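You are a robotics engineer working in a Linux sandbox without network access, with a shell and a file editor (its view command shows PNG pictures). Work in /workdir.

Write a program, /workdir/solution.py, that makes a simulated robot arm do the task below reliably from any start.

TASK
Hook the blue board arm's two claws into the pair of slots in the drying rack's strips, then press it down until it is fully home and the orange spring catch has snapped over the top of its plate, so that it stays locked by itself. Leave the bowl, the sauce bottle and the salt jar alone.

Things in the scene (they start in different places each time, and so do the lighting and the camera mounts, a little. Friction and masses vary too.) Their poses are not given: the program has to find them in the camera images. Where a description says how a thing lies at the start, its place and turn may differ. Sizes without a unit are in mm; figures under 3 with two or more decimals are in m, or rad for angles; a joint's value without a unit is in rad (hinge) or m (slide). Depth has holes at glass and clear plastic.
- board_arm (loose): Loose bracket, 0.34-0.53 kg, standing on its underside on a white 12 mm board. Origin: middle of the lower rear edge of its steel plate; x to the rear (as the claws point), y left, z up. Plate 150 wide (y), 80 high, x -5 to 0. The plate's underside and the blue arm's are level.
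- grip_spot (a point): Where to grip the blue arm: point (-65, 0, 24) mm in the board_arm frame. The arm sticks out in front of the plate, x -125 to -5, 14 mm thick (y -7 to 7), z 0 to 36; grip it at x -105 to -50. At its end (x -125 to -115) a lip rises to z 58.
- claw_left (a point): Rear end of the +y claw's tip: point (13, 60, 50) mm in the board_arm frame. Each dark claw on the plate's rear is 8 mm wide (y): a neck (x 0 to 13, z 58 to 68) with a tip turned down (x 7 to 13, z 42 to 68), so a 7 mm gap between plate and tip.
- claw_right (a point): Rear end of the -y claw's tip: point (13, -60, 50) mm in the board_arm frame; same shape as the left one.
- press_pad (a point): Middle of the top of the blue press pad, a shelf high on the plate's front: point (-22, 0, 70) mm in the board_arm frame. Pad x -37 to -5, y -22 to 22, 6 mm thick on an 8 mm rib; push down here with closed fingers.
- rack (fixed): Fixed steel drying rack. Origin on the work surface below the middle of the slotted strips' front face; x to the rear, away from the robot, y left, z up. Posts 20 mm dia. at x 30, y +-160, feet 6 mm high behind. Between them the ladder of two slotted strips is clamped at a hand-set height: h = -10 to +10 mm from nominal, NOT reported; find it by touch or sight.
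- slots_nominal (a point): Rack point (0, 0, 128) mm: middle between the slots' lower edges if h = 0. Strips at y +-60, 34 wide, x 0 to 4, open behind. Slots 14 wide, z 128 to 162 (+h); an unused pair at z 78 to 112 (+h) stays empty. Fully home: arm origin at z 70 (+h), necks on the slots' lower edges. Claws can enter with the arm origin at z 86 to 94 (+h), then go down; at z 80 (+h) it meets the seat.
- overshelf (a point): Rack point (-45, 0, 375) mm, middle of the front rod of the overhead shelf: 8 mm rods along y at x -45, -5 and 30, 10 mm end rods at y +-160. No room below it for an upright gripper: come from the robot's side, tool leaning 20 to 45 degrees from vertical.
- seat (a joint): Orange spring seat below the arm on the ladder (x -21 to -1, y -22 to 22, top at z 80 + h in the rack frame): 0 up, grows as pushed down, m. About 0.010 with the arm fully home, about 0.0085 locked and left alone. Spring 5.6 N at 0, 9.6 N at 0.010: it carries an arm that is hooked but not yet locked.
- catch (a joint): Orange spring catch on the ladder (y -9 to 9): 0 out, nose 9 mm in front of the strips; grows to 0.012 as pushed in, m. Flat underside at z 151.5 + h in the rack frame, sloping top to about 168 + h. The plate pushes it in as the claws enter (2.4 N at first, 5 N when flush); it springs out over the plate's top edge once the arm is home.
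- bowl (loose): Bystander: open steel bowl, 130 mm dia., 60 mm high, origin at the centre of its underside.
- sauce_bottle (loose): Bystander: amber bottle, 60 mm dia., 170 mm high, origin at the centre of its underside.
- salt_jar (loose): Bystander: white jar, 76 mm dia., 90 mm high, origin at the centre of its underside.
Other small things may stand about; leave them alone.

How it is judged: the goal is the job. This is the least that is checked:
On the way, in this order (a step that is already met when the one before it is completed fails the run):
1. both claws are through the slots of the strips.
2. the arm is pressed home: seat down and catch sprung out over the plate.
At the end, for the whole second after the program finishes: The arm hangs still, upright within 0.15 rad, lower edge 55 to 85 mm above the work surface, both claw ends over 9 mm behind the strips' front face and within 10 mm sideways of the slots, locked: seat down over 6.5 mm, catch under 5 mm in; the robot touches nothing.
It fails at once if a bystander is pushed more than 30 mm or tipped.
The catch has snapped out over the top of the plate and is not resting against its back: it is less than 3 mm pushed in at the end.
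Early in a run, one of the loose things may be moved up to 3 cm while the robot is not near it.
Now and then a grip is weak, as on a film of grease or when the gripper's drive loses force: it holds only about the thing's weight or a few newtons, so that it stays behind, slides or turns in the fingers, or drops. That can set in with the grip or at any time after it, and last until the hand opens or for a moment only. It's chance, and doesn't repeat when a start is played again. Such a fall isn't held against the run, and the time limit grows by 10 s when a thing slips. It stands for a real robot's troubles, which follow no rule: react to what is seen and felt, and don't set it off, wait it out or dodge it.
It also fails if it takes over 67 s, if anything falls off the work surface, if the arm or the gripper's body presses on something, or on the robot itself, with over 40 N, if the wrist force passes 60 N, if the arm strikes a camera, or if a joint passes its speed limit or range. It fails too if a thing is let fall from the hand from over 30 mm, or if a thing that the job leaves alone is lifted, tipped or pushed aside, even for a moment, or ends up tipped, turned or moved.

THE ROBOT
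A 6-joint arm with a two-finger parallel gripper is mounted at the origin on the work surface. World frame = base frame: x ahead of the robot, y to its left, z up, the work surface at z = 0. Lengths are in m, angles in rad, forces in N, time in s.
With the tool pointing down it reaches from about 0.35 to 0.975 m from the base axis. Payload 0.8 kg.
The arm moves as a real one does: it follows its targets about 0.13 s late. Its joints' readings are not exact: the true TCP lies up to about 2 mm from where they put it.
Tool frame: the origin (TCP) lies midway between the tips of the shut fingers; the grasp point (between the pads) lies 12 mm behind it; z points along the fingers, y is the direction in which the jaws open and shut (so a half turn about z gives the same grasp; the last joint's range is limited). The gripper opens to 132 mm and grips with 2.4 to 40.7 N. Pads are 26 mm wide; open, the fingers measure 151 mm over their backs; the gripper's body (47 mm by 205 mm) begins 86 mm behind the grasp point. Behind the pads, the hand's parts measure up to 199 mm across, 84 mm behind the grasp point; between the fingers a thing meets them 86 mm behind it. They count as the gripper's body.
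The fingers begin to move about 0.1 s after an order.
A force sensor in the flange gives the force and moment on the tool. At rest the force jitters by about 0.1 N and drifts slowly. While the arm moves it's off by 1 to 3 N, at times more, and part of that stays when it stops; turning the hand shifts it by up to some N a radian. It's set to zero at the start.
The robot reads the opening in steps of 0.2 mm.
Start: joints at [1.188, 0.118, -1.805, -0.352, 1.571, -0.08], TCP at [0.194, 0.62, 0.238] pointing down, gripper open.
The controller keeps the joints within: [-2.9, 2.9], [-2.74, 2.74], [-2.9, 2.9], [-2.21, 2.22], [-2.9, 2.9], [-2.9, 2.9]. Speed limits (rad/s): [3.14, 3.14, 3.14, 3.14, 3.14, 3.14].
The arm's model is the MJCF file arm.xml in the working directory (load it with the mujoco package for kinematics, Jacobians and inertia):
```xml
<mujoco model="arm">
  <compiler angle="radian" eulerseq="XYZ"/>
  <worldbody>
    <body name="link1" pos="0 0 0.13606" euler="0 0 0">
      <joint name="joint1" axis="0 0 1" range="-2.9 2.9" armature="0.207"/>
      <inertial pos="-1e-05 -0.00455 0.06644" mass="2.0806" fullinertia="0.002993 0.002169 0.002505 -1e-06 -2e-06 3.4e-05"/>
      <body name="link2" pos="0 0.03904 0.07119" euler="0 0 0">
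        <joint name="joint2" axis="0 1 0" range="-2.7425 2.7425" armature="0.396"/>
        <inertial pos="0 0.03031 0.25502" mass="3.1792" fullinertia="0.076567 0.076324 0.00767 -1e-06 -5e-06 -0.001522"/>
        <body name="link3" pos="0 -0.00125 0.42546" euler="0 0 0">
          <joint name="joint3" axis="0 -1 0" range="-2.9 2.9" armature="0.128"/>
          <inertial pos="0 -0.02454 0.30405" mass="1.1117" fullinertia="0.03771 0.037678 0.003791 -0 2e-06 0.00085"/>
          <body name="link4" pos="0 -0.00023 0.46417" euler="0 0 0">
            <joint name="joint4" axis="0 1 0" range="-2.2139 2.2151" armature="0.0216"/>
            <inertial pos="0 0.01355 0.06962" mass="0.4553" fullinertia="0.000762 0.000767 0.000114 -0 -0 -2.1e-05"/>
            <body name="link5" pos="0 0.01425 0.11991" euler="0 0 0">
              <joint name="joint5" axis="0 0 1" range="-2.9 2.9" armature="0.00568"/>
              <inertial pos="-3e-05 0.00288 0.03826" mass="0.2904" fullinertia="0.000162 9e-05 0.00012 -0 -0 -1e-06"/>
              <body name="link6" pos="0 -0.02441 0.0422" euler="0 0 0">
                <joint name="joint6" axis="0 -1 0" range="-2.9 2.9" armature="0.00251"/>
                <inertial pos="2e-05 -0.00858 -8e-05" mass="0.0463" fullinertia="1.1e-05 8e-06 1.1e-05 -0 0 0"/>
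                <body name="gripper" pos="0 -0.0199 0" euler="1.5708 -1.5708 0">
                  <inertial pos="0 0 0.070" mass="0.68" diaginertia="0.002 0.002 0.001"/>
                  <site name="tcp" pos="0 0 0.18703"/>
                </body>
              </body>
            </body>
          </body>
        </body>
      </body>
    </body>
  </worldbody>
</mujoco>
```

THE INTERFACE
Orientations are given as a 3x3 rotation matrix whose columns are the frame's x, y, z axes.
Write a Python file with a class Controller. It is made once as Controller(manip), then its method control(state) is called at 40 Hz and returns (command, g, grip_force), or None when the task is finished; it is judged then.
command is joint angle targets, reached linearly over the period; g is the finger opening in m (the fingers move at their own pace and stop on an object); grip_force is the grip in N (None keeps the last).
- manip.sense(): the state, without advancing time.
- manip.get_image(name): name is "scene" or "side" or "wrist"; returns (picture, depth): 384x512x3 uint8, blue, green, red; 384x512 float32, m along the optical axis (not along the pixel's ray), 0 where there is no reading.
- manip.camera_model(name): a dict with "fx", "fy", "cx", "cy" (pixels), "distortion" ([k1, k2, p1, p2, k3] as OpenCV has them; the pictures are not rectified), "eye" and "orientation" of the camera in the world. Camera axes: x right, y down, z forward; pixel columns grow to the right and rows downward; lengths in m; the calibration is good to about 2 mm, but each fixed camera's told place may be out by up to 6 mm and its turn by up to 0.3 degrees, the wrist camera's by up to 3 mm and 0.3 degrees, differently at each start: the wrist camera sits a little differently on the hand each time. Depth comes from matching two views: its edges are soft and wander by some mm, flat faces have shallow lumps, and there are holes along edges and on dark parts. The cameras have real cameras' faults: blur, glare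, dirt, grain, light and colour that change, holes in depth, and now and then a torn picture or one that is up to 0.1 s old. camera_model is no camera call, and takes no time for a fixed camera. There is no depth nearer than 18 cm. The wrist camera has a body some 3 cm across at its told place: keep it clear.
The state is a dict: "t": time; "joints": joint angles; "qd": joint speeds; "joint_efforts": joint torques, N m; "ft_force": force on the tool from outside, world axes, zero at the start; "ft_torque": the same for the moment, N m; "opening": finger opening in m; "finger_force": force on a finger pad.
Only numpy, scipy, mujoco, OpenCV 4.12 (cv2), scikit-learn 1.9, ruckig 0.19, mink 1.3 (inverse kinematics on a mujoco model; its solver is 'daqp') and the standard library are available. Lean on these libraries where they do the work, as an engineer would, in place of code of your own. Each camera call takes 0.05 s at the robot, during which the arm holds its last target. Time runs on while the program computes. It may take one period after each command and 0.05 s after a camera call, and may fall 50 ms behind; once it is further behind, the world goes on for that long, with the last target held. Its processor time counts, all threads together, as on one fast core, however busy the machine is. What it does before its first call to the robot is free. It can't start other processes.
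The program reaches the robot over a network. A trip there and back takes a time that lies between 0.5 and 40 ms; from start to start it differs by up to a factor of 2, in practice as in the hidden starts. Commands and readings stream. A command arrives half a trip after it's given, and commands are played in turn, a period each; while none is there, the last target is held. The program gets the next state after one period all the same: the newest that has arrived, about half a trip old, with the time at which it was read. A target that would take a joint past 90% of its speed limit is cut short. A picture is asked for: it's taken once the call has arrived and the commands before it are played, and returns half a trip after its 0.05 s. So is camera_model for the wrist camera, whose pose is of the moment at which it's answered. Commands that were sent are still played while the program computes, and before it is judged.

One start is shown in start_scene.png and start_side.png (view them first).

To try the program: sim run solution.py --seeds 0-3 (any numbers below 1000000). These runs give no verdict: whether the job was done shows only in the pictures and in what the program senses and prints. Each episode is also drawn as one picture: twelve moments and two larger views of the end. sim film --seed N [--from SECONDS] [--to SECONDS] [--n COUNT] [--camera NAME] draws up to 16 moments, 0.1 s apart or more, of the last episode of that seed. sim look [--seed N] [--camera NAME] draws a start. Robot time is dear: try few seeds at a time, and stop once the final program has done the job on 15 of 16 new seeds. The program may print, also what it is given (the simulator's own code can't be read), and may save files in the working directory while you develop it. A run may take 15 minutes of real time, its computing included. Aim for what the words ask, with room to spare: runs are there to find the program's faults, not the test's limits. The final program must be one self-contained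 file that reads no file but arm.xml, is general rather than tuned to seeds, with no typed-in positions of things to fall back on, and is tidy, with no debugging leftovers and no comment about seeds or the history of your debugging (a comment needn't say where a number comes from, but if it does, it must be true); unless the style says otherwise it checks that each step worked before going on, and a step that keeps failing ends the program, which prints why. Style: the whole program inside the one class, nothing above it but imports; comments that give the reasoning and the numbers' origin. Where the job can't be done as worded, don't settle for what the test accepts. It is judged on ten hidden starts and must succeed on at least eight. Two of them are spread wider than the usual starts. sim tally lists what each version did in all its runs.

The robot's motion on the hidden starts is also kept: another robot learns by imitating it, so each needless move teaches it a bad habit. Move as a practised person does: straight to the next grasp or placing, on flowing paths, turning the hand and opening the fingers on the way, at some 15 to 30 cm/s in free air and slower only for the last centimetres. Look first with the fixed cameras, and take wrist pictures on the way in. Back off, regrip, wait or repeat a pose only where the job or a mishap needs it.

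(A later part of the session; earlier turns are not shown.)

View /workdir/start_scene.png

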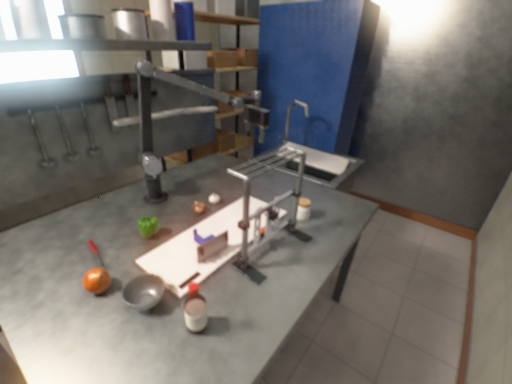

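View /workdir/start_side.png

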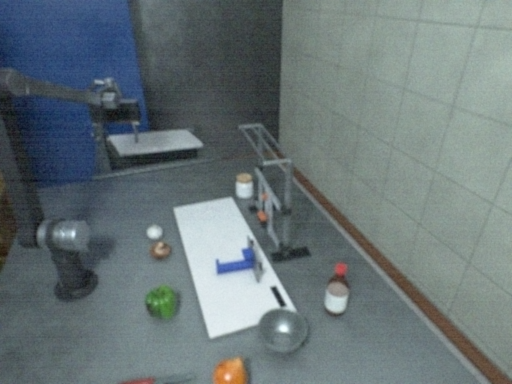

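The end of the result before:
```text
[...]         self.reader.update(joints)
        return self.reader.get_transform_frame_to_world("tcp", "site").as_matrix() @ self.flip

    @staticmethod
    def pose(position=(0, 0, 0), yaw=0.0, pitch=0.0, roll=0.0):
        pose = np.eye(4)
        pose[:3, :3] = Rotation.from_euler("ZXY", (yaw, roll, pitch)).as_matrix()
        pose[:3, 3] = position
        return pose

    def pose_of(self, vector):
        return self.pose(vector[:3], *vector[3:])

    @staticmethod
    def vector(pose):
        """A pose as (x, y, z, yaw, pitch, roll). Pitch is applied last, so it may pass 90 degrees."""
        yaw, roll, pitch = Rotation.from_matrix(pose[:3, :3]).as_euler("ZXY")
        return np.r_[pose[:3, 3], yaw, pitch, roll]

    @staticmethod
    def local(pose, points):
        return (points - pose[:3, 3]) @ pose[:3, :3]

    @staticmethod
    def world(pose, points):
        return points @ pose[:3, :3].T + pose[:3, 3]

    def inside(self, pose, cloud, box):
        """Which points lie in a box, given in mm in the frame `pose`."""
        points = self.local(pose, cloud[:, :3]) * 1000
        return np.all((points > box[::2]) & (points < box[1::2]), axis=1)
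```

```bash
cd /workdir && cp solution.py dev/solution_notes.py && sed -n 1,300p solution.py
```

```bash
cd /workdir && sed -n 300,600p solution.py
```

```bash
cd /workdir && sed -n 600,900p solution.py
```

```text
import itertools
from collections import deque
from types import SimpleNamespace

import cv2
import mink
import mujoco
import numpy as np
import ruckig
from scipy.spatial import cKDTree
from scipy.spatial.transform import Rotation


class Controller:
    """Hooks the board arm ("bracket" below) into the rack and presses it home.

    The job is one generator, `job`, that yields once per control period. Poses are 4x4 matrices.
    The rack's pose includes the ladder's height h. The hand frame is the tool frame turned half
    a turn about x, so that it is level when the tool points down and its pitch is minus the lean.
    """

    class Mishap(Exception):
        """The bracket is not where the hand meant it to be; it has to be picked up afresh."""

    class Failure(Exception):
        """A step keeps failing; the program ends."""

    PERIOD = 0.025
    LAG = 8  # periods from a command to its reading: 0.13 s of servo, the network and the period
    FREE, NEAR, CREEP = 0.28, 0.12, 0.035  # m/s in free air, close to things, into contact

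    # Shapes in mm, as (x0, x1, y0, y1, z0, z1) boxes; a seventh number makes a rod of that radius.
    # Parts wholly at y > 0 have a twin at -y. Sizes are the task's, but for the ladder's rails,
    # clamps, middle strip, seat housing and strip ends, which were measured in depth pictures.
    BRACKET = [(-5, 0, -75, 75, 0, 80), (-125, -5, -7, 7, 0, 36), (-125, -115, -7, 7, 0, 58),
               (-37, -5, -22, 22, 64, 70), (0, 13, 56, 64, 42, 68)]
    LADDER = [(0, 4, 43, 53, 30, 205), (0, 4, 67, 77, 30, 205), (0, 4, 53, 67, 30, 78),
              (0, 4, 53, 67, 112, 128), (0, 4, 53, 67, 162, 205), (6, 10, -16, 16, 72, 190),
              (-21, -1, -22, 22, 72, 80), (-21, 4, -30, 30, 42, 56),
              (4, 12, -145, 145, 33, 51), (4, 12, -145, 145, 188, 206),
              (5, 44, 145, 175, 30, 54), (5, 44, 145, 175, 185, 209)]
    POSTS = [(30, 30, 160, 160, 20, 375, 10)]
    SHELF = [(-45, -45, -160, 160, 375, 375, 4), (-5, -5, -160, 160, 375, 375, 4),
             (30, 30, -160, 160, 375, 375, 4), (-45, 30, 160, 160, 375, 375, 5)]
    # The bracket's edges that the wrist camera sees, as pairs of ends in mm. They are drawn in by
    # 0.4 mm because the real ones look rounded.
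    PAD_EDGES = [((-35, 21.6, 69.6), (-8, 21.6, 69.6)), ((-35, -21.6, 69.6), (-8, -21.6, 69.6)),
                 ((-36.6, 10, 64.4), (-36.6, 20, 64.4)), ((-36.6, -10, 64.4), (-36.6, -20, 64.4))]
    PLATE_EDGES = [((-0.4, -72, 79.6), (-0.4, 72, 79.6)), ((-5.4, -20, 70), (-5.4, 20, 70)),
                   ((-4.6, 74.6, 4), (-4.6, 74.6, 76)), ((-4.6, -74.6, 4), (-4.6, -74.6, 76)),
                   ((-4.6, 46, 0.4), (-4.6, 72, 0.4)), ((-4.6, -32, 0.4), (-4.6, -72, 0.4))]

    BOARD = 0.012
    # Heights of the bracket's origin in the rack frame. The claws enter from 86 to 94 mm; the aim
    # is 1 mm above the middle because the arm sags nearly 3 mm as the plate pushes the catch in.
    ENTER, SEATED, HOME = 0.091, 0.080, 0.070
    STAND_OFF = -0.060  # from here the wrist camera sees the ladder over the top of the plate
    # The grip leans little (24 degrees) to keep the elbow inside its range near the base. The
    # press leans much (43 degrees) because the wrist camera then stays clear of the shelf's rod.
    GRIP_LEAN, PRESS_LEAN = 0.42, 0.75
    GRIP_SPOT = (-0.061, 0, 0.023)  # where the pads go: near the heavy plate, clear of the press pad
    OPEN = 0.075  # 30 mm to spare on either side of the blue arm
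    FIRM, LIGHT = 40.0, 8.0  # grip forces: the gripper's most, and one that lets the bracket pivot
    TOO_HARD = 35.0  # N; no step needs this much, and the limits are 40 N and 60 N

    def __init__(self, manip):
        self.manip = manip
        model = mujoco.MjModel.from_xml_path("arm.xml")
        self.solver = mink.Configuration(model)
        self.reader = mink.Configuration(model)
        self.reach = mink.FrameTask("tcp", "site", position_cost=1.0, orientation_cost=0.3)
        # 2.5 rad/s leaves a fifth of the joints' speed limit to spare.
        speeds = {model.joint(i).name: 2.5 for i in range(model.njnt)}
        self.limits = [mink.ConfigurationLimit(model, min_distance_from_limits=0.01),
                       mink.VelocityLimit(model, speeds)]
        self.flip = np.diag([1.0, -1.0, -1.0, 1.0])
        self.bracket_faces = self.faces(self.BRACKET)
        self.ladder_faces = self.faces(self.LADDER + self.POSTS)
        self.frame_faces = self.faces(self.SHELF + self.POSTS)
        self.random = np.random.default_rng(0)
        self.wrenches = deque(maxlen=4)
        self.track = deque(maxlen=5)
        self.strokes = []
        self.watch = None
        self.goal = self.state = self.hand = self.mount = None
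        self.rack = self.bracket = self.grip = None
        self.opening, self.squeeze = 0.132, self.FIRM
        self.strained = False
        self.lenses = {}
        self.script = self.job()

    def control(self, state):
        self.state = state
        self.hand = self.hand_at(state["joints"])
        self.wrenches.append(np.r_[state["ft_force"], state["ft_torque"]])
        self.track.append(self.hand[:3, 3])
        if self.goal is None:
            self.goal = self.vector(self.hand)
            self.solver.update(state["joints"])
        trouble = self.watch and self.watch()
        was_strained, self.strained = self.strained, np.linalg.norm(self.wrench()[:3]) > self.TOO_HARD
        if self.strained and not was_strained:
            trouble = "the hand has run into something"
        try:
            self.script.throw(self.Mishap(trouble)) if trouble else next(self.script)
        except StopIteration:
            return None
        except self.Failure as why:
            print(f"Giving up: {why}.")
            return None
        for stroke in self.strokes:
            stroke.age += self.PERIOD
        self.strokes = [s for s in self.strokes if s.age < s.profile.duration]
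        self.reach.set_target(mink.SE3.from_matrix(self.pose_of(self.setpoint()) @ self.flip))
        for _ in range(2):
            speed = mink.solve_ik(self.solver, [self.reach], self.PERIOD / 2, "daqp",
                                  damping=1e-6, limits=self.limits)
            self.solver.integrate_inplace(speed, self.PERIOD / 2)
        return self.solver.q.copy(), self.opening, self.squeeze

    # ------------------------------------------------------------------ the job

    def job(self):
        yield from self.survey()
        take = self.fetch
        for _ in range(6):
            try:
                if (yield from take()) == "in hand":
                    yield from self.carry()
                    yield from self.hook()
                yield from self.press()
                return
            except self.Mishap as why:
                print(f"{self.state['t']:.1f} s: {why}.")
                self.watch, take = None, self.recover
                self.halt()
        raise self.Failure("six tries have all gone wrong")

    def survey(self):
        """Finds the rack and the bracket to within some mm with the fixed cameras."""
        for name in ("scene", "side", "wrist"):
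            self.lenses[name] = self.lens(name)
        for _ in range(4):
            cloud = self.overview()
            self.rack = yield from self.find_rack(cloud)
            if self.rack is not None and (yield from self.find_bracket(cloud, 0.005)):
                return
        raise self.Failure("the fixed cameras do not show both the rack and the bracket")

    def fetch(self):
        """Comes down on the blue arm, looking again on the way in case it was moved, and grips."""
        self.opening = self.OPEN
        yield from self.move(self.above(0.16), self.FREE)
        # The picture is taken once the hand goes straight down: a late one then errs only in
        # height, which the board gives anyway. At 75 mm the fingertips still clear the arm's lip.
        self.queue(self.above(0.075), self.NEAR)
        yield from self.wait_until(lambda: len(self.strokes) <= 1)
        yield from self.pause(4)
        if not (yield from self.find_bracket(self.cloud(self.look("wrist")), 0.001)):
            raise self.Mishap("the bracket is not where the fixed cameras saw it")
        self.bracket[2, 3] = self.BOARD
        yield from self.descend()
        return (yield from self.take_hold())

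    def above(self, height):
        """The hand's pose `height` above its grasp; it stands more upright on a toppled bracket."""
        _, _, _, yaw, pitch, _ = self.vector(self.bracket)
        lean = np.interp(height, (0, 0.12), (max(self.GRIP_LEAN - pitch, 0), self.GRIP_LEAN))
        pads = self.pose(self.world(self.bracket, np.array(self.GRIP_SPOT)), yaw)
        # Starting a little further back keeps the fingers away from the press pad.
        return pads @ self.pose((-0.1 * height, 0, height), pitch=-lean) @ self.pose((0, 0, -0.012))

    def descend(self):
        """Brings the open fingers down to either side of the blue arm."""
        if np.linalg.norm(self.above(0.075)[:2, 3] - self.goal[:2]) > 0.012:
            yield from self.move(self.above(0.075), self.NEAR)
        self.queue(self.above(0), self.NEAR)
        yield from self.wait_until(lambda: self.hand[2, 3] < self.above(0.05)[2, 3])
        self.opening = 0.04
        yield from self.wait_until(lambda: not self.strokes)
        yield from self.pause(2)

    def close(self):
        self.opening, self.squeeze = 0.0, self.FIRM
        yield from self.wait_until(lambda: self.state["finger_force"] > 0.75 * self.FIRM, 0.7)
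        if not self.holding():
            raise self.Mishap("the fingers did not close firmly on the blue arm")

    def take_hold(self):
        """Grips the standing bracket, sees how it sits, and from then on watches for slips."""
        unloaded = self.moment()
        # The jaws centre the arm and square it; its pitch and its place along them stay as seen.
        level = self.pose(self.hand[:3, 3], self.vector(self.hand)[3])
        x, _, z, _, pitch, _ = self.vector(np.linalg.inv(level) @ self.bracket)
        self.grip = np.linalg.inv(self.hand) @ level @ self.pose((x, 0, z), pitch=pitch)
        yield from self.close()
        if not self.measure_grip():
            raise self.Mishap("the bracket is not seen in the fingers")
        lifted = self.hand[2, 3] + 0.012

        def watch():
            if not self.holding():
                return "the fingers have lost their grip"
            # With the hand leaning, the lightest bracket puts 0.4 N m on the flange (3.3 N at 0.12 m).
            aloft = self.hand[2, 3] > lifted and self.vector(self.hand)[4] < -0.3
            if aloft and self.moment() - unloaded < 0.15:
                return "the hand does not carry the bracket level"
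            return None

        self.watch = watch
        return "in hand"

    def carry(self):
        """Lifts the bracket and swings it in front of the slots."""
        bracket = self.hand @ self.grip
        corners = np.array([(0.013, y, z) for y in (-0.075, 0.075) for z in (0, 0.08)])
        nearest = self.local(self.rack, self.world(bracket, corners))[:, 0].max()
        # The seat juts out 21 mm; a bracket that stands close is drawn back as it is lifted.
        lift = np.array([0, 0, 0.03]) - self.rack[:3, 0] * max(0.0, nearest + 0.04)
        yield from self.move(self.pose(lift) @ self.pose_of(self.goal), self.NEAR)
        self.queue(self.at_rack(self.STAND_OFF, self.ENTER), self.FREE)

    def hook(self):
        """Hangs the bracket on the strips; if the claws miss, backs out and lines up anew."""
        for attempt in range(3):
            yield from self.line_up()
            if (yield from self.insert(0.002 * attempt)):
                return
            print(f"{self.state['t']:.1f} s: the claws are not hooked; backing out.")
            if not (yield from self.back_out()):
                print(f"{self.state['t']:.1f} s: the claws hold against a pull, so they are hooked.")
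                return
        yield from self.wait_until(lambda: not self.strokes)
        raise self.Mishap("the claws keep missing the slots")

    def line_up(self):
        """Aims the claws at the slots while creeping up to 5 mm short of the strips.

        Bracket and rack are measured in the same wrist picture, so the camera's errors cancel.
        """
        yield from self.wait_until(lambda: self.time_left() < 0.2)
        self.queue(self.at_rack(-0.030, self.ENTER), self.CREEP)
        yield from self.pause(10)
        # A picture can be 0.1 s old, so the hand must not have swayed far in that time.
        yield from self.wait_until(lambda: self.sway() < 0.0015, 1.0)
        for _ in range(3):
            shot = self.measure_grip()
            if not shot:
                raise self.Mishap("the bracket has moved in the fingers")
            if (yield from self.measure_rack(shot, shot.hand @ self.grip)):
                break
        else:
            raise self.Mishap("the wrist camera does not show the ladder")
        self.queue(self.at_rack(-0.030, self.ENTER), self.NEAR)
        yield from self.wait_until(lambda: all(s.age >= s.brakes for s in self.strokes[:-1]))
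        yield from self.move(self.at_rack(-0.018, self.ENTER), self.CREEP)
        # The claws have 3 mm of play sideways and 4 mm in height; half of it is allowed here.
        yield from self.wait_until(
            lambda: np.all(np.abs(self.held()[1:] - (0, self.ENTER)) < (0.0015, 0.002)), 1.0)

    def insert(self, deeper):
        """Puts the claws through the slots and lowers them; returns whether they are hooked."""
        # From here on the rack takes part of the load, so a picture has to tell of a slip.
        self.watch = None
        # The catch resists with 5 N at most; far more means that the claws have met the strips.
        self.queue(self.at_rack(0.001 + deeper, self.ENTER), self.CREEP)
        yield from self.feel(-self.rack[:3, 0], 12)
        # The tips are behind the strips once the plate is within 3 mm of them.
        yield from self.wait_until(lambda: self.held()[0] > -0.002, 0.5)
        if self.held()[0] < -0.005:
            return False
        # The servos keep raising their force against anything solid, so on the way down the plate
        # is eased off the strips by its 3 mm of play, and the stroke ends just above the seat.
        yield from self.move(self.at_rack(deeper - 0.003, self.SEATED + 0.0005), self.CREEP)
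        yield from self.wait_until(lambda: self.held()[2] < self.SEATED + 0.002, 0.45)
        # A bracket that slipped this late may have dropped onto the seat, which is as good.
        if not self.measure_grip(self.rack @ self.pose((-0.0015, 0, self.SEATED))):
            return False
        x, _, z = self.held()
        # Unhooked, the claws would keep it 13 mm off the strips, or 6 mm above the seat.
        return x > -0.007 and z < self.SEATED + 0.005

    def back_out(self):
        """Lifts the claws and draws them out gently; returns whether they came free."""
        yield from self.move(self.at_rack(self.held()[0] - 0.001, self.ENTER), self.CREEP)
        yield from self.pause(self.LAG)
        self.queue(self.at_rack(-0.025, self.ENTER), self.CREEP)
        # The first 5 N of the change are only the catch's push going away.
        if (yield from self.feel(self.rack[:3, 0], 20)):
            yield from self.move(self.hand, self.NEAR)
            yield from self.settle()
            return False
        self.queue(self.at_rack(self.STAND_OFF, self.ENTER), self.NEAR)
        return True

    def pressing(self, x, z):
        """The hand's pose with the TCP at (x, 0, z) in the frame of the seated bracket."""
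        return self.rack @ self.pose((x, 0, self.SEATED + z), pitch=-self.PRESS_LEAN)

    def press(self):
```

```text
    def press(self):
        """Lets go, presses the pad home with closed fingers and checks the lock on leaving."""
        self.opening = 0.04
        yield from self.wait_until(lambda: self.state["opening"] > 0.018, 1.0)
        self.queue(self.pressing(-0.060, 0.094), self.NEAR)
        yield from self.wait_until(lambda: self.hand[2, 3] > self.pressing(0, 0.040)[2, 3])
        self.opening = 0.0
        yield from self.wait_until(lambda: self.time_left() < 0.25)
        # Home takes 6 N more than the bracket's weight, plus friction; a repeat presses harder.
        for enough in (10, 16, 22):
            # The leaning fingertips touch with their rear edge, 10 mm behind and below the TCP.
            # Under load the arm gives forward, so the stroke slants back to spare the catch.
            yield from self.move(self.pressing(-0.024, 0.090), self.NEAR)
            free = self.wrench()
            self.queue(self.pressing(-0.036, 0.042), self.CREEP)

            def home():
                force = (self.wrench() - free)[2]
                return force > 22 or force > enough and self.hand[2, 3] < self.pressing(0, 0.073)[2, 3]

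            yield from self.wait_until(lambda: home() or not self.strokes)
            self.halt()
            yield from self.move(self.pressing(-0.027, 0.085), self.NEAR)
            yield from self.move(self.pressing(-0.060, 0.110), self.NEAR)
            yield from self.wait_until(lambda: not self.strokes)
            for _ in range(2):
                shot = self.look("wrist")
                height = yield from self.hanging_height(shot)
                # Locked and left alone, the bracket is 1.5 mm above home; unlocked it is 10 mm.
                if height is not None and height < self.HOME + 0.004 and self.catch_out(shot):
                    print(f"{self.state['t']:.1f} s: hooked and locked.")
                    return
            if height is None:
                raise self.Mishap("the bracket is not seen on the rack")
            print(f"{self.state['t']:.1f} s: not locked yet.")
        raise self.Failure("the catch does not snap over the plate")

    # ------------------------------------------------------------------ after a mishap

    def recover(self):
        """Gets a fresh grip on the upright bracket, unless it is found hanging on the rack.

        In a weak grip the heavy plate swings down. Set down from there, the bracket either
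        stands or lies on its claws with the blue arm in the air, and is then stood up.
        """
        if np.linalg.norm(self.wrench()[:3]) > 0.5 * self.TOO_HARD:
            yield from self.move(self.hand, self.NEAR)
        for _ in range(3):
            standing = False
            if self.opening == 0 and self.state["opening"] > 0.008:
                standing = yield from self.set_down()
            self.opening = 0.03 if standing else self.OPEN
            yield from self.wait_until(lambda: self.state["opening"] > 0.022, 1.0)
            if standing:
                yield from self.move(self.above(0), self.NEAR)
                yield from self.settle()
                return (yield from self.take_hold())
            if (yield from self.search()) == "on the rack":
                return "on the rack"
            yield from self.descend()
            # Tilted this little, as over the board's edge, it comes level with the hand leaning
            # within the 45 degrees that the rack allows.
            if -0.25 < self.vector(self.bracket)[4] < 0.6:
                return (yield from self.take_hold())
            yield from self.close()
            lift = max(0.02, 0.08 - self.goal[2])
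            yield from self.move(self.pose((0, 0, lift)) @ self.pose_of(self.goal), self.NEAR)
        raise self.Failure("the bracket cannot be stood up")

    def set_down(self):
        """Puts the bracket on the board, however it hangs; returns whether it stands in the jaws."""
        floor = self.BOARD + self.GRIP_SPOT[2] - 0.012 * np.cos(self.GRIP_LEAN)
        x, y, _ = self.local(self.rack, self.goal[:3])
        if self.goal[2] > floor + 0.045:
            # High up, it is taken clear of the rack and turned back toward upright. A lean of
            # 0.62 keeps the wrist's lowest joint 0.13 m up, above the small things on the surface.
            spot = self.world(self.rack, np.array([min(x, -0.15), y, 0]))
            yaw = self.vector(self.rack)[3]
            yield from self.move(self.pose((*spot[:2], self.goal[2] + 0.005), yaw, -0.62), self.NEAR)
            yield from self.settle()
        if self.state["opening"] < 0.008:
            return False  # it has dropped out meanwhile
        free = self.wrench()
        self.queue(self.pose_of(np.r_[self.goal[:2], floor, self.goal[3:]]), 0.05)
        yield from self.feel((0, 0, 1), 4)
        height = self.hand[2, 3] - floor
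        if height > 0.004:
            # Once it touches, a light grip acts as a hinge. Going back and then down, roughly along
            # the pads' arc about the edge it rests on, turns the bracket toward upright.
            self.squeeze = self.LIGHT
            touch = self.pose(self.hand[:3, 3], self.goal[3])
            yield from self.move(
                touch @ self.pose((-0.45 * height, 0, -0.15 * height), pitch=self.goal[4]), 0.06)
            self.queue(touch @ self.pose((-0.85 * height, 0, -height), pitch=-self.GRIP_LEAN), 0.06)
            yield from self.pause(self.LAG)
            # If it turns no further, it lies on its claws and the fingers press on it.
            if (yield from self.feel((0, 0, 1), 15 - (self.wrench() - free)[2])):
                yield from self.move(self.hand, self.NEAR)
                return False
            yield from self.settle()
        upright = self.pose(pitch=self.GRIP_LEAN) @ self.pose(np.negative(self.GRIP_SPOT))
        self.grip = self.pose((0, 0, 0.012)) @ upright
        if not self.measure_grip():
            return False
        # Let go, it settles level about the plate's lower edge.
        x, y, z, yaw, pitch, _ = self.vector(self.hand @ self.grip)
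        self.bracket = self.pose((x, y, self.BOARD), yaw)
        return abs(pitch) < 0.15 and abs(z - self.BOARD) < 0.006

    def search(self):
        """Rises, looks for the bracket and says where it is."""
        x, y, _ = self.local(self.rack, self.goal[:3])
        # 0.11 m from the strips the wrist camera passes in front of the shelf.
        spot = self.world(self.rack, np.array([min(x, -0.11), y, 0]))
        yield from self.move(self.pose((*spot[:2], 0.19), self.goal[3], -self.GRIP_LEAN), self.FREE)
        for _ in range(3):
            yield from self.settle()
            shot = self.look("wrist")
            if (yield from self.hanging_height(shot)) is not None:
                return "on the rack"
            if (yield from self.find_bracket(self.cloud(shot), 0.001, fallen=True)):
                return "loose"
            if (yield from self.find_bracket(self.overview(), 0.005, fallen=True)):
                yield from self.move(self.above(0.15), self.FREE)
        raise self.Failure("the bracket is not found, or lies in a way that cannot be gripped")

    # ------------------------------------------------------------------ touch

    def wrench(self):
        """Force and moment on the tool, averaged over 0.1 s against the jitter."""
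        return np.mean(self.wrenches, axis=0)

    def moment(self):
        """The moment about the jaws' axis; a load ahead of the flange makes it grow."""
        return self.wrench()[3:] @ self.hand[:3, 1]

    def feel(self, direction, force):
        """Lets the strokes run, but halts and returns True if `force` more is felt along `direction`."""
        before = self.wrench()
        while self.strokes:
            if (self.wrench() - before)[:3] @ direction > force:
                self.halt()
                return True
            yield
        return False

    def holding(self):
        """Whether the fingers are closed firmly on something as thick as the 14 mm arm."""
        return (0.011 < self.state["opening"] < 0.018
                and self.state["finger_force"] > 0.5 * self.FIRM)

    def sway(self):
        """How far the hand has moved across the slots, sideways or in height, in the last 0.1 s."""
        return np.ptp(self.local(self.rack, np.array(self.track))[:, 1:], axis=0).max()

    def held(self):
        """Where the held bracket's origin is in the rack frame."""
        return self.local(self.rack, (self.hand @ self.grip)[:3, 3])

    def at_rack(self, x, z):
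        """The hand's pose that holds the bracket upright at (x, 0, z) in the rack frame."""
        return self.rack @ self.pose((x, 0, z)) @ np.linalg.inv(self.grip)

    # ------------------------------------------------------------------ motion

    def queue(self, pose, speed):
        """Adds a jerk-limited straight stroke from the last goal to `pose`.

        Strokes that overlap in time add up, which rounds corners and blends in corrections.
        """
        step = self.vector(pose) - self.goal
        # A radian counts as 0.2 m, the hand's length.
        length = max(np.linalg.norm(step[:3]), 0.2 * np.linalg.norm(step[3:]), 1e-6)
        wish = ruckig.InputParameter(1)
        wish.target_position = [length]
        wish.max_velocity, wish.max_acceleration, wish.max_jerk = [speed], [0.8], [4.0]
        profile = ruckig.Trajectory(1)
        ruckig.Ruckig(1).calculate(wish, profile)
        stroke = SimpleNamespace(step=step, length=length, profile=profile, age=0.0,
                                 brakes=max(length / speed, profile.duration / 2))
        self.strokes.append(stroke)
        self.goal = self.goal + step

    def move(self, pose, speed):
        """Heads for `pose`, returning as braking begins so that the next stroke flows on."""
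        self.queue(pose, speed)
        while any(stroke.age < stroke.brakes for stroke in self.strokes):
            yield

    def setpoint(self):
        return self.goal - sum(s.step * (1 - s.profile.at_time(s.age)[0][0] / s.length)
                               for s in self.strokes)

    def time_left(self):
        return max((s.profile.duration - s.age for s in self.strokes), default=0.0)

    def halt(self):
        self.goal, self.strokes = self.setpoint(), []

    def wait_until(self, condition, limit=5.0):
        """Lets the motion run until `condition` holds; returns whether it did within `limit` s."""
        for _ in range(round(limit / self.PERIOD)):
            if condition():
                return True
            yield
        return condition()

    def settle(self):
        yield from self.wait_until(lambda: not self.strokes)
        yield from self.pause(self.LAG)

    @staticmethod
    def pause(periods):
        for _ in range(periods):
            yield

    # ------------------------------------------------------------------ finding things

    def find_rack(self, cloud):
        """The rack's pose from the fixed cameras' points, or None."""
        top = cloud[np.abs(cloud[:, 2] - 0.375) < 0.015, :2]
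        if len(top) < 100:
            return None
        # Only the shelf is at that height; its short axis is the rack's x, away from the robot.
        top = top[self.crowd(top, 0.25)]
        middle = top.mean(axis=0)
        axis = np.linalg.svd(top - middle, full_matrices=False)[2][1]
        axis *= np.sign(axis @ middle)
        rack = self.pose((*middle, 0), np.arctan2(axis[1], axis[0]))
        upper = cloud[self.inside(rack, cloud, (-80, 80, -250, 250, 230, 400))]
        rack, _ = yield from self.fit(self.frame_faces, self.thin(upper, 600), rack,
                                      (0.1, 0.1, 0, 0, 0, 0.5), np.geomspace(0.04, 0.005, 14))
        lower = cloud[self.inside(rack, cloud, (-30, 60, -200, 200, 25, 350))]
        rack, share = yield from self.fit(self.ladder_faces, self.thin(lower, 700), rack,
                                          (0.01, 0.01, 0.01, 0, 0, 0.05),
                                          np.geomspace(0.01, 0.005, 8))
        self.note("coarse rack", self.vector(rack), share)
        return rack if share > 0.3 else None

    def find_bracket(self, cloud, noise, fallen=False):
        """Finds the loose bracket in points with `noise` m of scatter; returns whether it did."""
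        # Colours are judged against the grey steel and the white board, which fill the view.
        tint = np.log((cloud[:, 6] + 8) / (cloud[:, 7:9].max(axis=1) + 8))
        blue = tint > np.median(tint[::16]) + 0.15
        keep = ((cloud[:, 2] > self.BOARD + 0.008) & (cloud[:, 2] < (0.16 if fallen else 0.10))
                & ~self.inside(self.rack, cloud, (-28, 60, -190, 190, 0, 400)))
        cloud, blue = cloud[keep], blue[keep]
        if blue.sum() < 30:
            return False
        spots = self.thin(cloud[blue, :3], 300)
        middle = spots[self.crowd(spots, 0.08)].mean(axis=0)
        cloud = cloud[np.linalg.norm(cloud[:, :3] - middle, axis=1) < 0.12]
        # The blue parts' middle is near (-50, 0, 40) mm; every heading is tried about it.
        # Lying on its claws, the bracket is pitched by atan(42 / 13) = 1.27.
        few, tries = self.thin(cloud, 120), []
        tilt, pitches = (0.3, (0, 0.65, 1.27, 1.9)) if fallen else (0, (0,))
        for index, (yaw, pitch) in enumerate(itertools.product(np.arange(8) * np.pi / 4, pitches)):
            if index % 4 == 0:
                yield
            start = self.pose(middle, yaw, pitch) @ self.pose((0.05, 0, -0.04))
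            # It rests on the plate's lower edge or on the claws' upper corners.
            start[2, 3] = self.BOARD - min(0, start[2, :3] @ (0.013, 0, 0.068))
            spread = (0.05, 0.05, 0.05, 0.1, 0.3, 0.3) if pitch else (0.05, 0.05, 0.002, 0, 0, 1)
            tries.append((yield from self.fit(self.bracket_faces, few, start, spread,
                                              np.geomspace(0.03, 0.006, 6))))
        # On its claws the bracket looks much the same turned about, so several tries are refined.
        tries.sort(key=lambda result: -result[1])
        many, refined = self.thin(cloud, 500), []
        for start, _ in tries[:6 if fallen else 1]:
            refined.append((yield from self.fit(self.bracket_faces, many, start,
                                                (0.02, 0.02, 0.02, tilt, tilt, 0.3),
                                                np.geomspace(0.01, noise, 10))))
        bracket = max(refined, key=lambda result: result[1])[0]
        cloud = cloud[self.inside(bracket, cloud, (-140, 28, -90, 90, -10, 95))]
        bracket, share = yield from self.fit(self.bracket_faces, self.thin(cloud, 500), bracket,
                                             (0.02, 0.02, 0.02, tilt, tilt, 0.3), (noise,) * 3)
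        self.note("bracket", self.vector(bracket), share, len(cloud), np.sort([t[1] for t in tries])[::-1][:6])
        # The jaws close level, so they can take the blue arm only if its sides are near upright.
        found = share > 0.25 and len(cloud) > 100 and abs(bracket[2, 1]) < 0.3
        if found:
            self.bracket = bracket
        return found

    def measure_rack(self, shot, bracket):
        """Refines the rack's pose from a wrist picture; returns whether the ladder was seen."""
        yield
        cloud = self.cloud(shot)
        cloud = cloud[self.inside(self.rack, cloud, (-30, 55, -190, 190, 25, 300))]
        cloud = cloud[~self.inside(bracket, cloud, (-130, 3, -80, 80, -5, 90))]
        if len(cloud) < 500:
            return False
        yield
        rack, share = yield from self.fit(self.ladder_faces, self.thin(cloud, 700), self.rack,
                                          (0.01, 0.01, 0.01, 0, 0, 0.05),
                                          np.geomspace(0.008, 0.001, 14))
        self.note("rack", self.vector(rack), share, len(cloud))
        if share > 0.4:
            self.rack = rack
        return share > 0.4

    def measure_grip(self, *guesses):
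```

```text
    def measure_grip(self, *guesses):
        """Looks where the bracket sits in the hand; returns the picture, or None if it is not there.

        It is too near for depth, so edges serve. Failing the known grip, the poses in `guesses`
        are tried, and then a second picture in case the first was torn.
        """
        for _ in range(2):
            shot = self.look("wrist")
            for start in (shot.hand @ self.grip, *guesses):
                bracket, share = self.fit_outline(shot, start)
                self.note("grip", self.vector(self.pose(pitch=-self.GRIP_LEAN) @ np.linalg.inv(shot.hand) @ bracket), share, self.local(self.rack, bracket[:3, 3]))
                # Measured: a true fit matches over 80 % of the outline, a false one about half at most.
                if share > 0.7:
                    self.grip = np.linalg.inv(shot.hand) @ bracket
                    return shot
        return None

    def hanging_height(self, shot):
        """The height in the rack frame at which a wrist picture shows the bracket hang, or None."""
        expected = self.rack @ self.pose((-0.002, 0, (self.HOME + self.SEATED) / 2))
        yield from self.measure_rack(shot, expected)
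        cloud = self.cloud(shot)
        cloud = cloud[self.inside(expected, cloud, (-130, -2, -80, 80, 10, 78))]
        bracket, share = yield from self.fit(self.bracket_faces, self.thin(cloud, 500), expected,
                                             (0.005, 0.002, 0.01, 0.02, 0.05, 0.02),
                                             np.geomspace(0.008, 0.001, 10))
        x, y, z = self.local(self.rack, bracket[:3, 3])
        hooked = x > -0.006 and abs(y) < 0.005 and self.HOME - 0.003 < z < self.SEATED + 0.005
        # The blue arm of a fallen bracket can reach up here too, but not the pad's wide top.
        pad = self.inside(bracket, cloud, (-37, -8, -22, 22, 67, 73))
        pad &= ~self.inside(bracket, cloud, (-37, -8, -10, 10, 67, 73))
        self.note("hanging", self.vector(np.linalg.inv(self.rack) @ bracket), share, pad.sum(), len(cloud))
        return z if hooked and share > 0.5 and pad.sum() > 40 else None

    def catch_out(self, shot):
        """Whether the orange nose is within 3 mm of its full 9 mm in front of the strips."""
        cloud = self.cloud(shot, 1)
        cloud = cloud[cloud[:, 8] > 1.3 * cloud[:, 6]]
        cloud = cloud[self.inside(self.rack, cloud, (-14, 6, -8, 8, 153, 170))]
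        self.note("nose", len(cloud), len(cloud) and np.percentile(self.local(self.rack, cloud[:, :3])[:, 0], 5))
        return len(cloud) > 20 and np.percentile(self.local(self.rack, cloud[:, :3])[:, 0], 5) < -0.006

    def note(self, *what):
        pass

    # ------------------------------------------------------------------ fitting shapes

    @staticmethod
    def faces(parts):
        """Rows of (low corner, high corner, outward normal, radius), one per flat face or rod."""
        parts = parts + [(*p[:2], -p[3], -p[2], *p[4:]) for p in parts if p[2] > 0]
        rows = []
        for part in parts:
            box = np.reshape(part[:6], (3, 2)) / 1000
            if len(part) == 7:
                rows.append([*box.T.ravel(), 0, 0, 0, part[6] / 1000])
                continue
            for axis, side in itertools.product(range(3), range(2)):
                face = box.copy()
                face[axis] = box[axis, side]
                rows.append([*face.T.ravel(), *np.eye(3)[axis] * (2 * side - 1), 0])
        return np.array(rows, np.float32)

    def fit(self, faces, cloud, start, spread, scales):
        """Lays a shape onto points; returns its pose and the share of the points that it explains.

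        Points are matched only to surfaces that face their camera, or a 4 mm strip could be
        fitted by its back. Matches further off than the shrinking `scales` count for little.
        """
        if len(cloud) == 0:
            return start, 0.0
        pose, work = start, 0
        for scale in scales:
            points = self.local(pose, cloud[:, :3]).astype(np.float32)
            view = (cloud[:, 3:6] @ pose[:3, :3]).astype(np.float32)
            facing = view @ faces[:, 6:9].T >= 0
            shown, facing = faces[facing.any(axis=0)], facing[:, facing.any(axis=0)]
            off = points[:, None] - np.clip(points[:, None], shown[:, :3], shown[:, 3:6])
            length = np.sqrt(np.einsum("ijk,ijk->ij", off, off)) + 1e-9
            near_side = np.clip(1 + 3 * np.einsum("ijk,ik->ij", off, view) / length, -1, 1)
            gaps = length - shown[:, 9] * near_side
            best = np.arange(len(points)), np.where(facing, np.abs(gaps), 1).argmin(axis=1)
            weights = 1 / (1 + (gaps[best] / scale) ** 2) ** 2
            pose = self.adjust(pose, start, spread, points, off[best] / length[best][:, None],
                               gaps[best], weights / scale ** 2)
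            # 100 000 point-face pairs take about half a period; the motion must not wait.
            work += gaps.size
            if work > 100_000:
                work = 0
                yield
        return pose, weights.mean()

    def fit_outline(self, shot, start):
        """Lays the bracket's outline onto a picture; returns its pose and the share matched."""
        # The square root evens out the contrast of edges in shade and in glare.
        colour = cv2.GaussianBlur(np.sqrt(shot.picture.astype(np.float32) + 10), (0, 0), 0.8)
        blue = colour[..., 0] - np.maximum(colour[..., 1], colour[..., 2])
        # Steel edges are easily taken for each other, so the pad is found first, by its colour.
        pose, _ = self.fit_edges(shot, 2 * blue, self.PAD_EDGES, start, (0.02, 0.02, 0.01, 0, 0, 0),
                                 (30, 15, 6))
        return self.fit_edges(shot, colour, self.PAD_EDGES + self.PLATE_EDGES, pose,
                              (0.003, 0.003, 0.003, 0.01, 0.05, 0.01), (8, 7, 5, 4, 3, 3))

    def fit_edges(self, shot, picture, edges, start, spread, reaches):
        """Pulls `edges` onto steps in `picture`, searched for within the shrinking pixel `reaches`."""
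        ends = np.array(edges) / 1000
        spans = ends[:, 1] - ends[:, 0]
        lengths = np.linalg.norm(spans, axis=1)
        counts = (lengths / 0.004).astype(int) + 2
        points = np.vstack([np.linspace(a, b, count) for (a, b), count in zip(ends, counts)])
        along = np.repeat(spans / lengths[:, None], counts, axis=0)
        pose = start
        for reach in reaches:
            rays = points - self.local(pose, shot.camera[:3, 3])
            across = np.cross(rays, along)
            across /= np.linalg.norm(across, axis=1, keepdims=True)
            pixel = np.linalg.norm(rays, axis=1) / shot.lens.matrix[0, 0]
            at, beside, ahead = (self.project(shot, self.world(pose, points + pixel[:, None] * d))
                                 for d in (0, across, along))
            # Each point's profile across its edge is averaged over 6 pixels along it.
            steps = np.arange(-reach - 2, reach + 3)
            line = at[:, None] + (beside - at)[:, None] * steps[:, None]
            profile = np.mean([cv2.remap(picture, (line + t * (ahead - at)[:, None]).astype("f4"),
                                         None, cv2.INTER_LINEAR, borderMode=cv2.BORDER_REPLICATE)
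                               for t in (-3, -1.5, 0, 1.5, 3)], axis=0)
            slope = np.linalg.norm(np.atleast_3d(profile[:, 2:] - profile[:, :-2]), axis=2)
            left, middle, right, steps = slope[:, :-2], slope[:, 1:-1], slope[:, 2:], steps[2:-2]
            # Strong, near peaks of the slope are preferred; a parabola gives the part of a pixel.
            peaks = (middle > left) & (middle >= right) & (middle > 0.35)
            merit = peaks * np.minimum(middle, 2) * np.exp(-(steps / reach) ** 2 / 2)
            best = np.arange(len(points)), merit.argmax(axis=1)
            bend = np.minimum(left - 2 * middle + right, -1e-6)
            off = peaks[best] * (steps[best[1]] + (left - right)[best] / bend[best] / 2)
            weights = peaks[best] / (1 + (2 * off / reach) ** 2) ** 2
            pose = self.adjust(pose, start, spread, points, across, off * pixel,
                               weights / (pixel * reach / 2) ** 2)
        return pose, np.mean(peaks[best] & (np.abs(off) < 2))

    @staticmethod
    def adjust(pose, prior, spread, points, normals, gaps, weights):
        """One Gauss-Newton step that moves `points` of a shape by `gaps` along `normals`.

        `spread` says how far the pose may stray from `prior` along and about its own x, y, z.
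        """
        jacobian = np.c_[normals, np.cross(points, normals)]
        back = np.linalg.inv(pose) @ prior
        back = np.r_[back[:3, 3], Rotation.from_matrix(back[:3, :3]).as_rotvec()]
        stiffness = 1 / np.maximum(spread, 1e-6) ** 2
        step = np.linalg.solve((jacobian.T * weights) @ jacobian + np.diag(stiffness),
                               (jacobian.T * weights) @ gaps + stiffness * back)
        change = np.eye(4)
        change[:3, :3], change[:3, 3] = Rotation.from_rotvec(step[3:]).as_matrix(), step[:3]
        return pose @ change

    def thin(self, rows, count):
        return rows[self.random.permutation(len(rows))[:count]]

    @staticmethod
    def crowd(points, radius):
        """Indices of the largest group of points within `radius` of one of them."""
        tree = cKDTree(points)
        counts = tree.query_ball_point(points, radius, return_length=True)
        return tree.query_ball_point(points[counts.argmax()], radius)

    # ------------------------------------------------------------------ cameras

    def lens(self, name):
        """A camera's optics and its pose: in the world, or in the hand for the wrist camera."""
        told = self.manip.camera_model(name)
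        pose = np.eye(4)
        pose[:3, :3], pose[:3, 3] = told["orientation"], told["eye"]
        if name == "wrist":
            pose = np.linalg.inv(self.hand_at(self.manip.sense()["joints"])) @ pose
        matrix = np.array([[told["fx"], 0, told["cx"]], [0, told["fy"], told["cy"]], [0, 0, 1]])
        distortion = np.asarray(told["distortion"], float)
        x, y = cv2.initInverseRectificationMap(matrix, distortion, None, np.eye(3), (512, 384),
                                               cv2.CV_32FC1)
        return SimpleNamespace(pose=pose, matrix=matrix, distortion=distortion,
                               rays=np.dstack([x, y, np.ones_like(x)]))

    def look(self, name):
        picture, depth = self.manip.get_image(name)
        state = self.manip.sense()
        # The picture was taken as the call's 0.05 s began, and the arm has moved on since.
        hand = self.hand_at(state["joints"] - 0.05 * state["qd"])
        lens = self.lenses[name]
        return SimpleNamespace(picture=picture, depth=depth, lens=lens, hand=hand,
                               camera=hand @ lens.pose if name == "wrist" else lens.pose)

    def overview(self):
        """Both fixed cameras' points ahead of the robot and within its reach."""
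        cloud = np.vstack([self.cloud(self.look(name), 1) for name in ("scene", "side")])
        distance = np.hypot(cloud[:, 0], cloud[:, 1])
        return cloud[(distance > 0.3) & (distance < 1.0) & (cloud[:, 0] > np.abs(cloud[:, 1]))
                     & (cloud[:, 2] > -0.02)]

    @staticmethod
    def cloud(shot, stride=2):
        """Rows of (world point, unit vector to the camera, blue, green, red), one per reading."""
        depth = shot.depth[::stride, ::stride]
        valid = (depth > 0) & (depth < 2.0)
        rays = shot.lens.rays[::stride, ::stride][valid] @ shot.camera[:3, :3].T
        return np.c_[shot.camera[:3, 3] + rays * depth[valid][:, None],
                     -rays / np.linalg.norm(rays, axis=1, keepdims=True),
                     shot.picture[::stride, ::stride][valid]]

    def project(self, shot, points):
        return cv2.projectPoints(self.local(shot.camera, points), np.zeros(3), np.zeros(3),
                                 shot.lens.matrix, shot.lens.distortion)[0][:, 0]

    # ------------------------------------------------------------------ frames

    def hand_at(self, joints):
        self.reader.update(joints)
        return self.reader.get_transform_frame_to_world("tcp", "site").as_matrix() @ self.flip

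    @staticmethod
    def pose(position=(0, 0, 0), yaw=0.0, pitch=0.0, roll=0.0):
        pose = np.eye(4)
        pose[:3, :3] = Rotation.from_euler("ZXY", (yaw, roll, pitch)).as_matrix()
        pose[:3, 3] = position
        return pose

    def pose_of(self, vector):
        return self.pose(vector[:3], *vector[3:])

    @staticmethod
    def vector(pose):
        """A pose as (x, y, z, yaw, pitch, roll). Pitch is applied last, so it may pass 90 degrees."""
        yaw, roll, pitch = Rotation.from_matrix(pose[:3, :3]).as_euler("ZXY")
        return np.r_[pose[:3, 3], yaw, pitch, roll]

    @staticmethod
    def local(pose, points):
        return (points - pose[:3, 3]) @ pose[:3, :3]

    @staticmethod
    def world(pose, points):
        return points @ pose[:3, :3].T + pose[:3, 3]

    def inside(self, pose, cloud, box):
        """Which points lie in a box, given in mm in the frame `pose`."""
        points = self.local(pose, cloud[:, :3]) * 1000
        return np.all((points > box[::2]) & (points < box[1::2]), axis=1)
```

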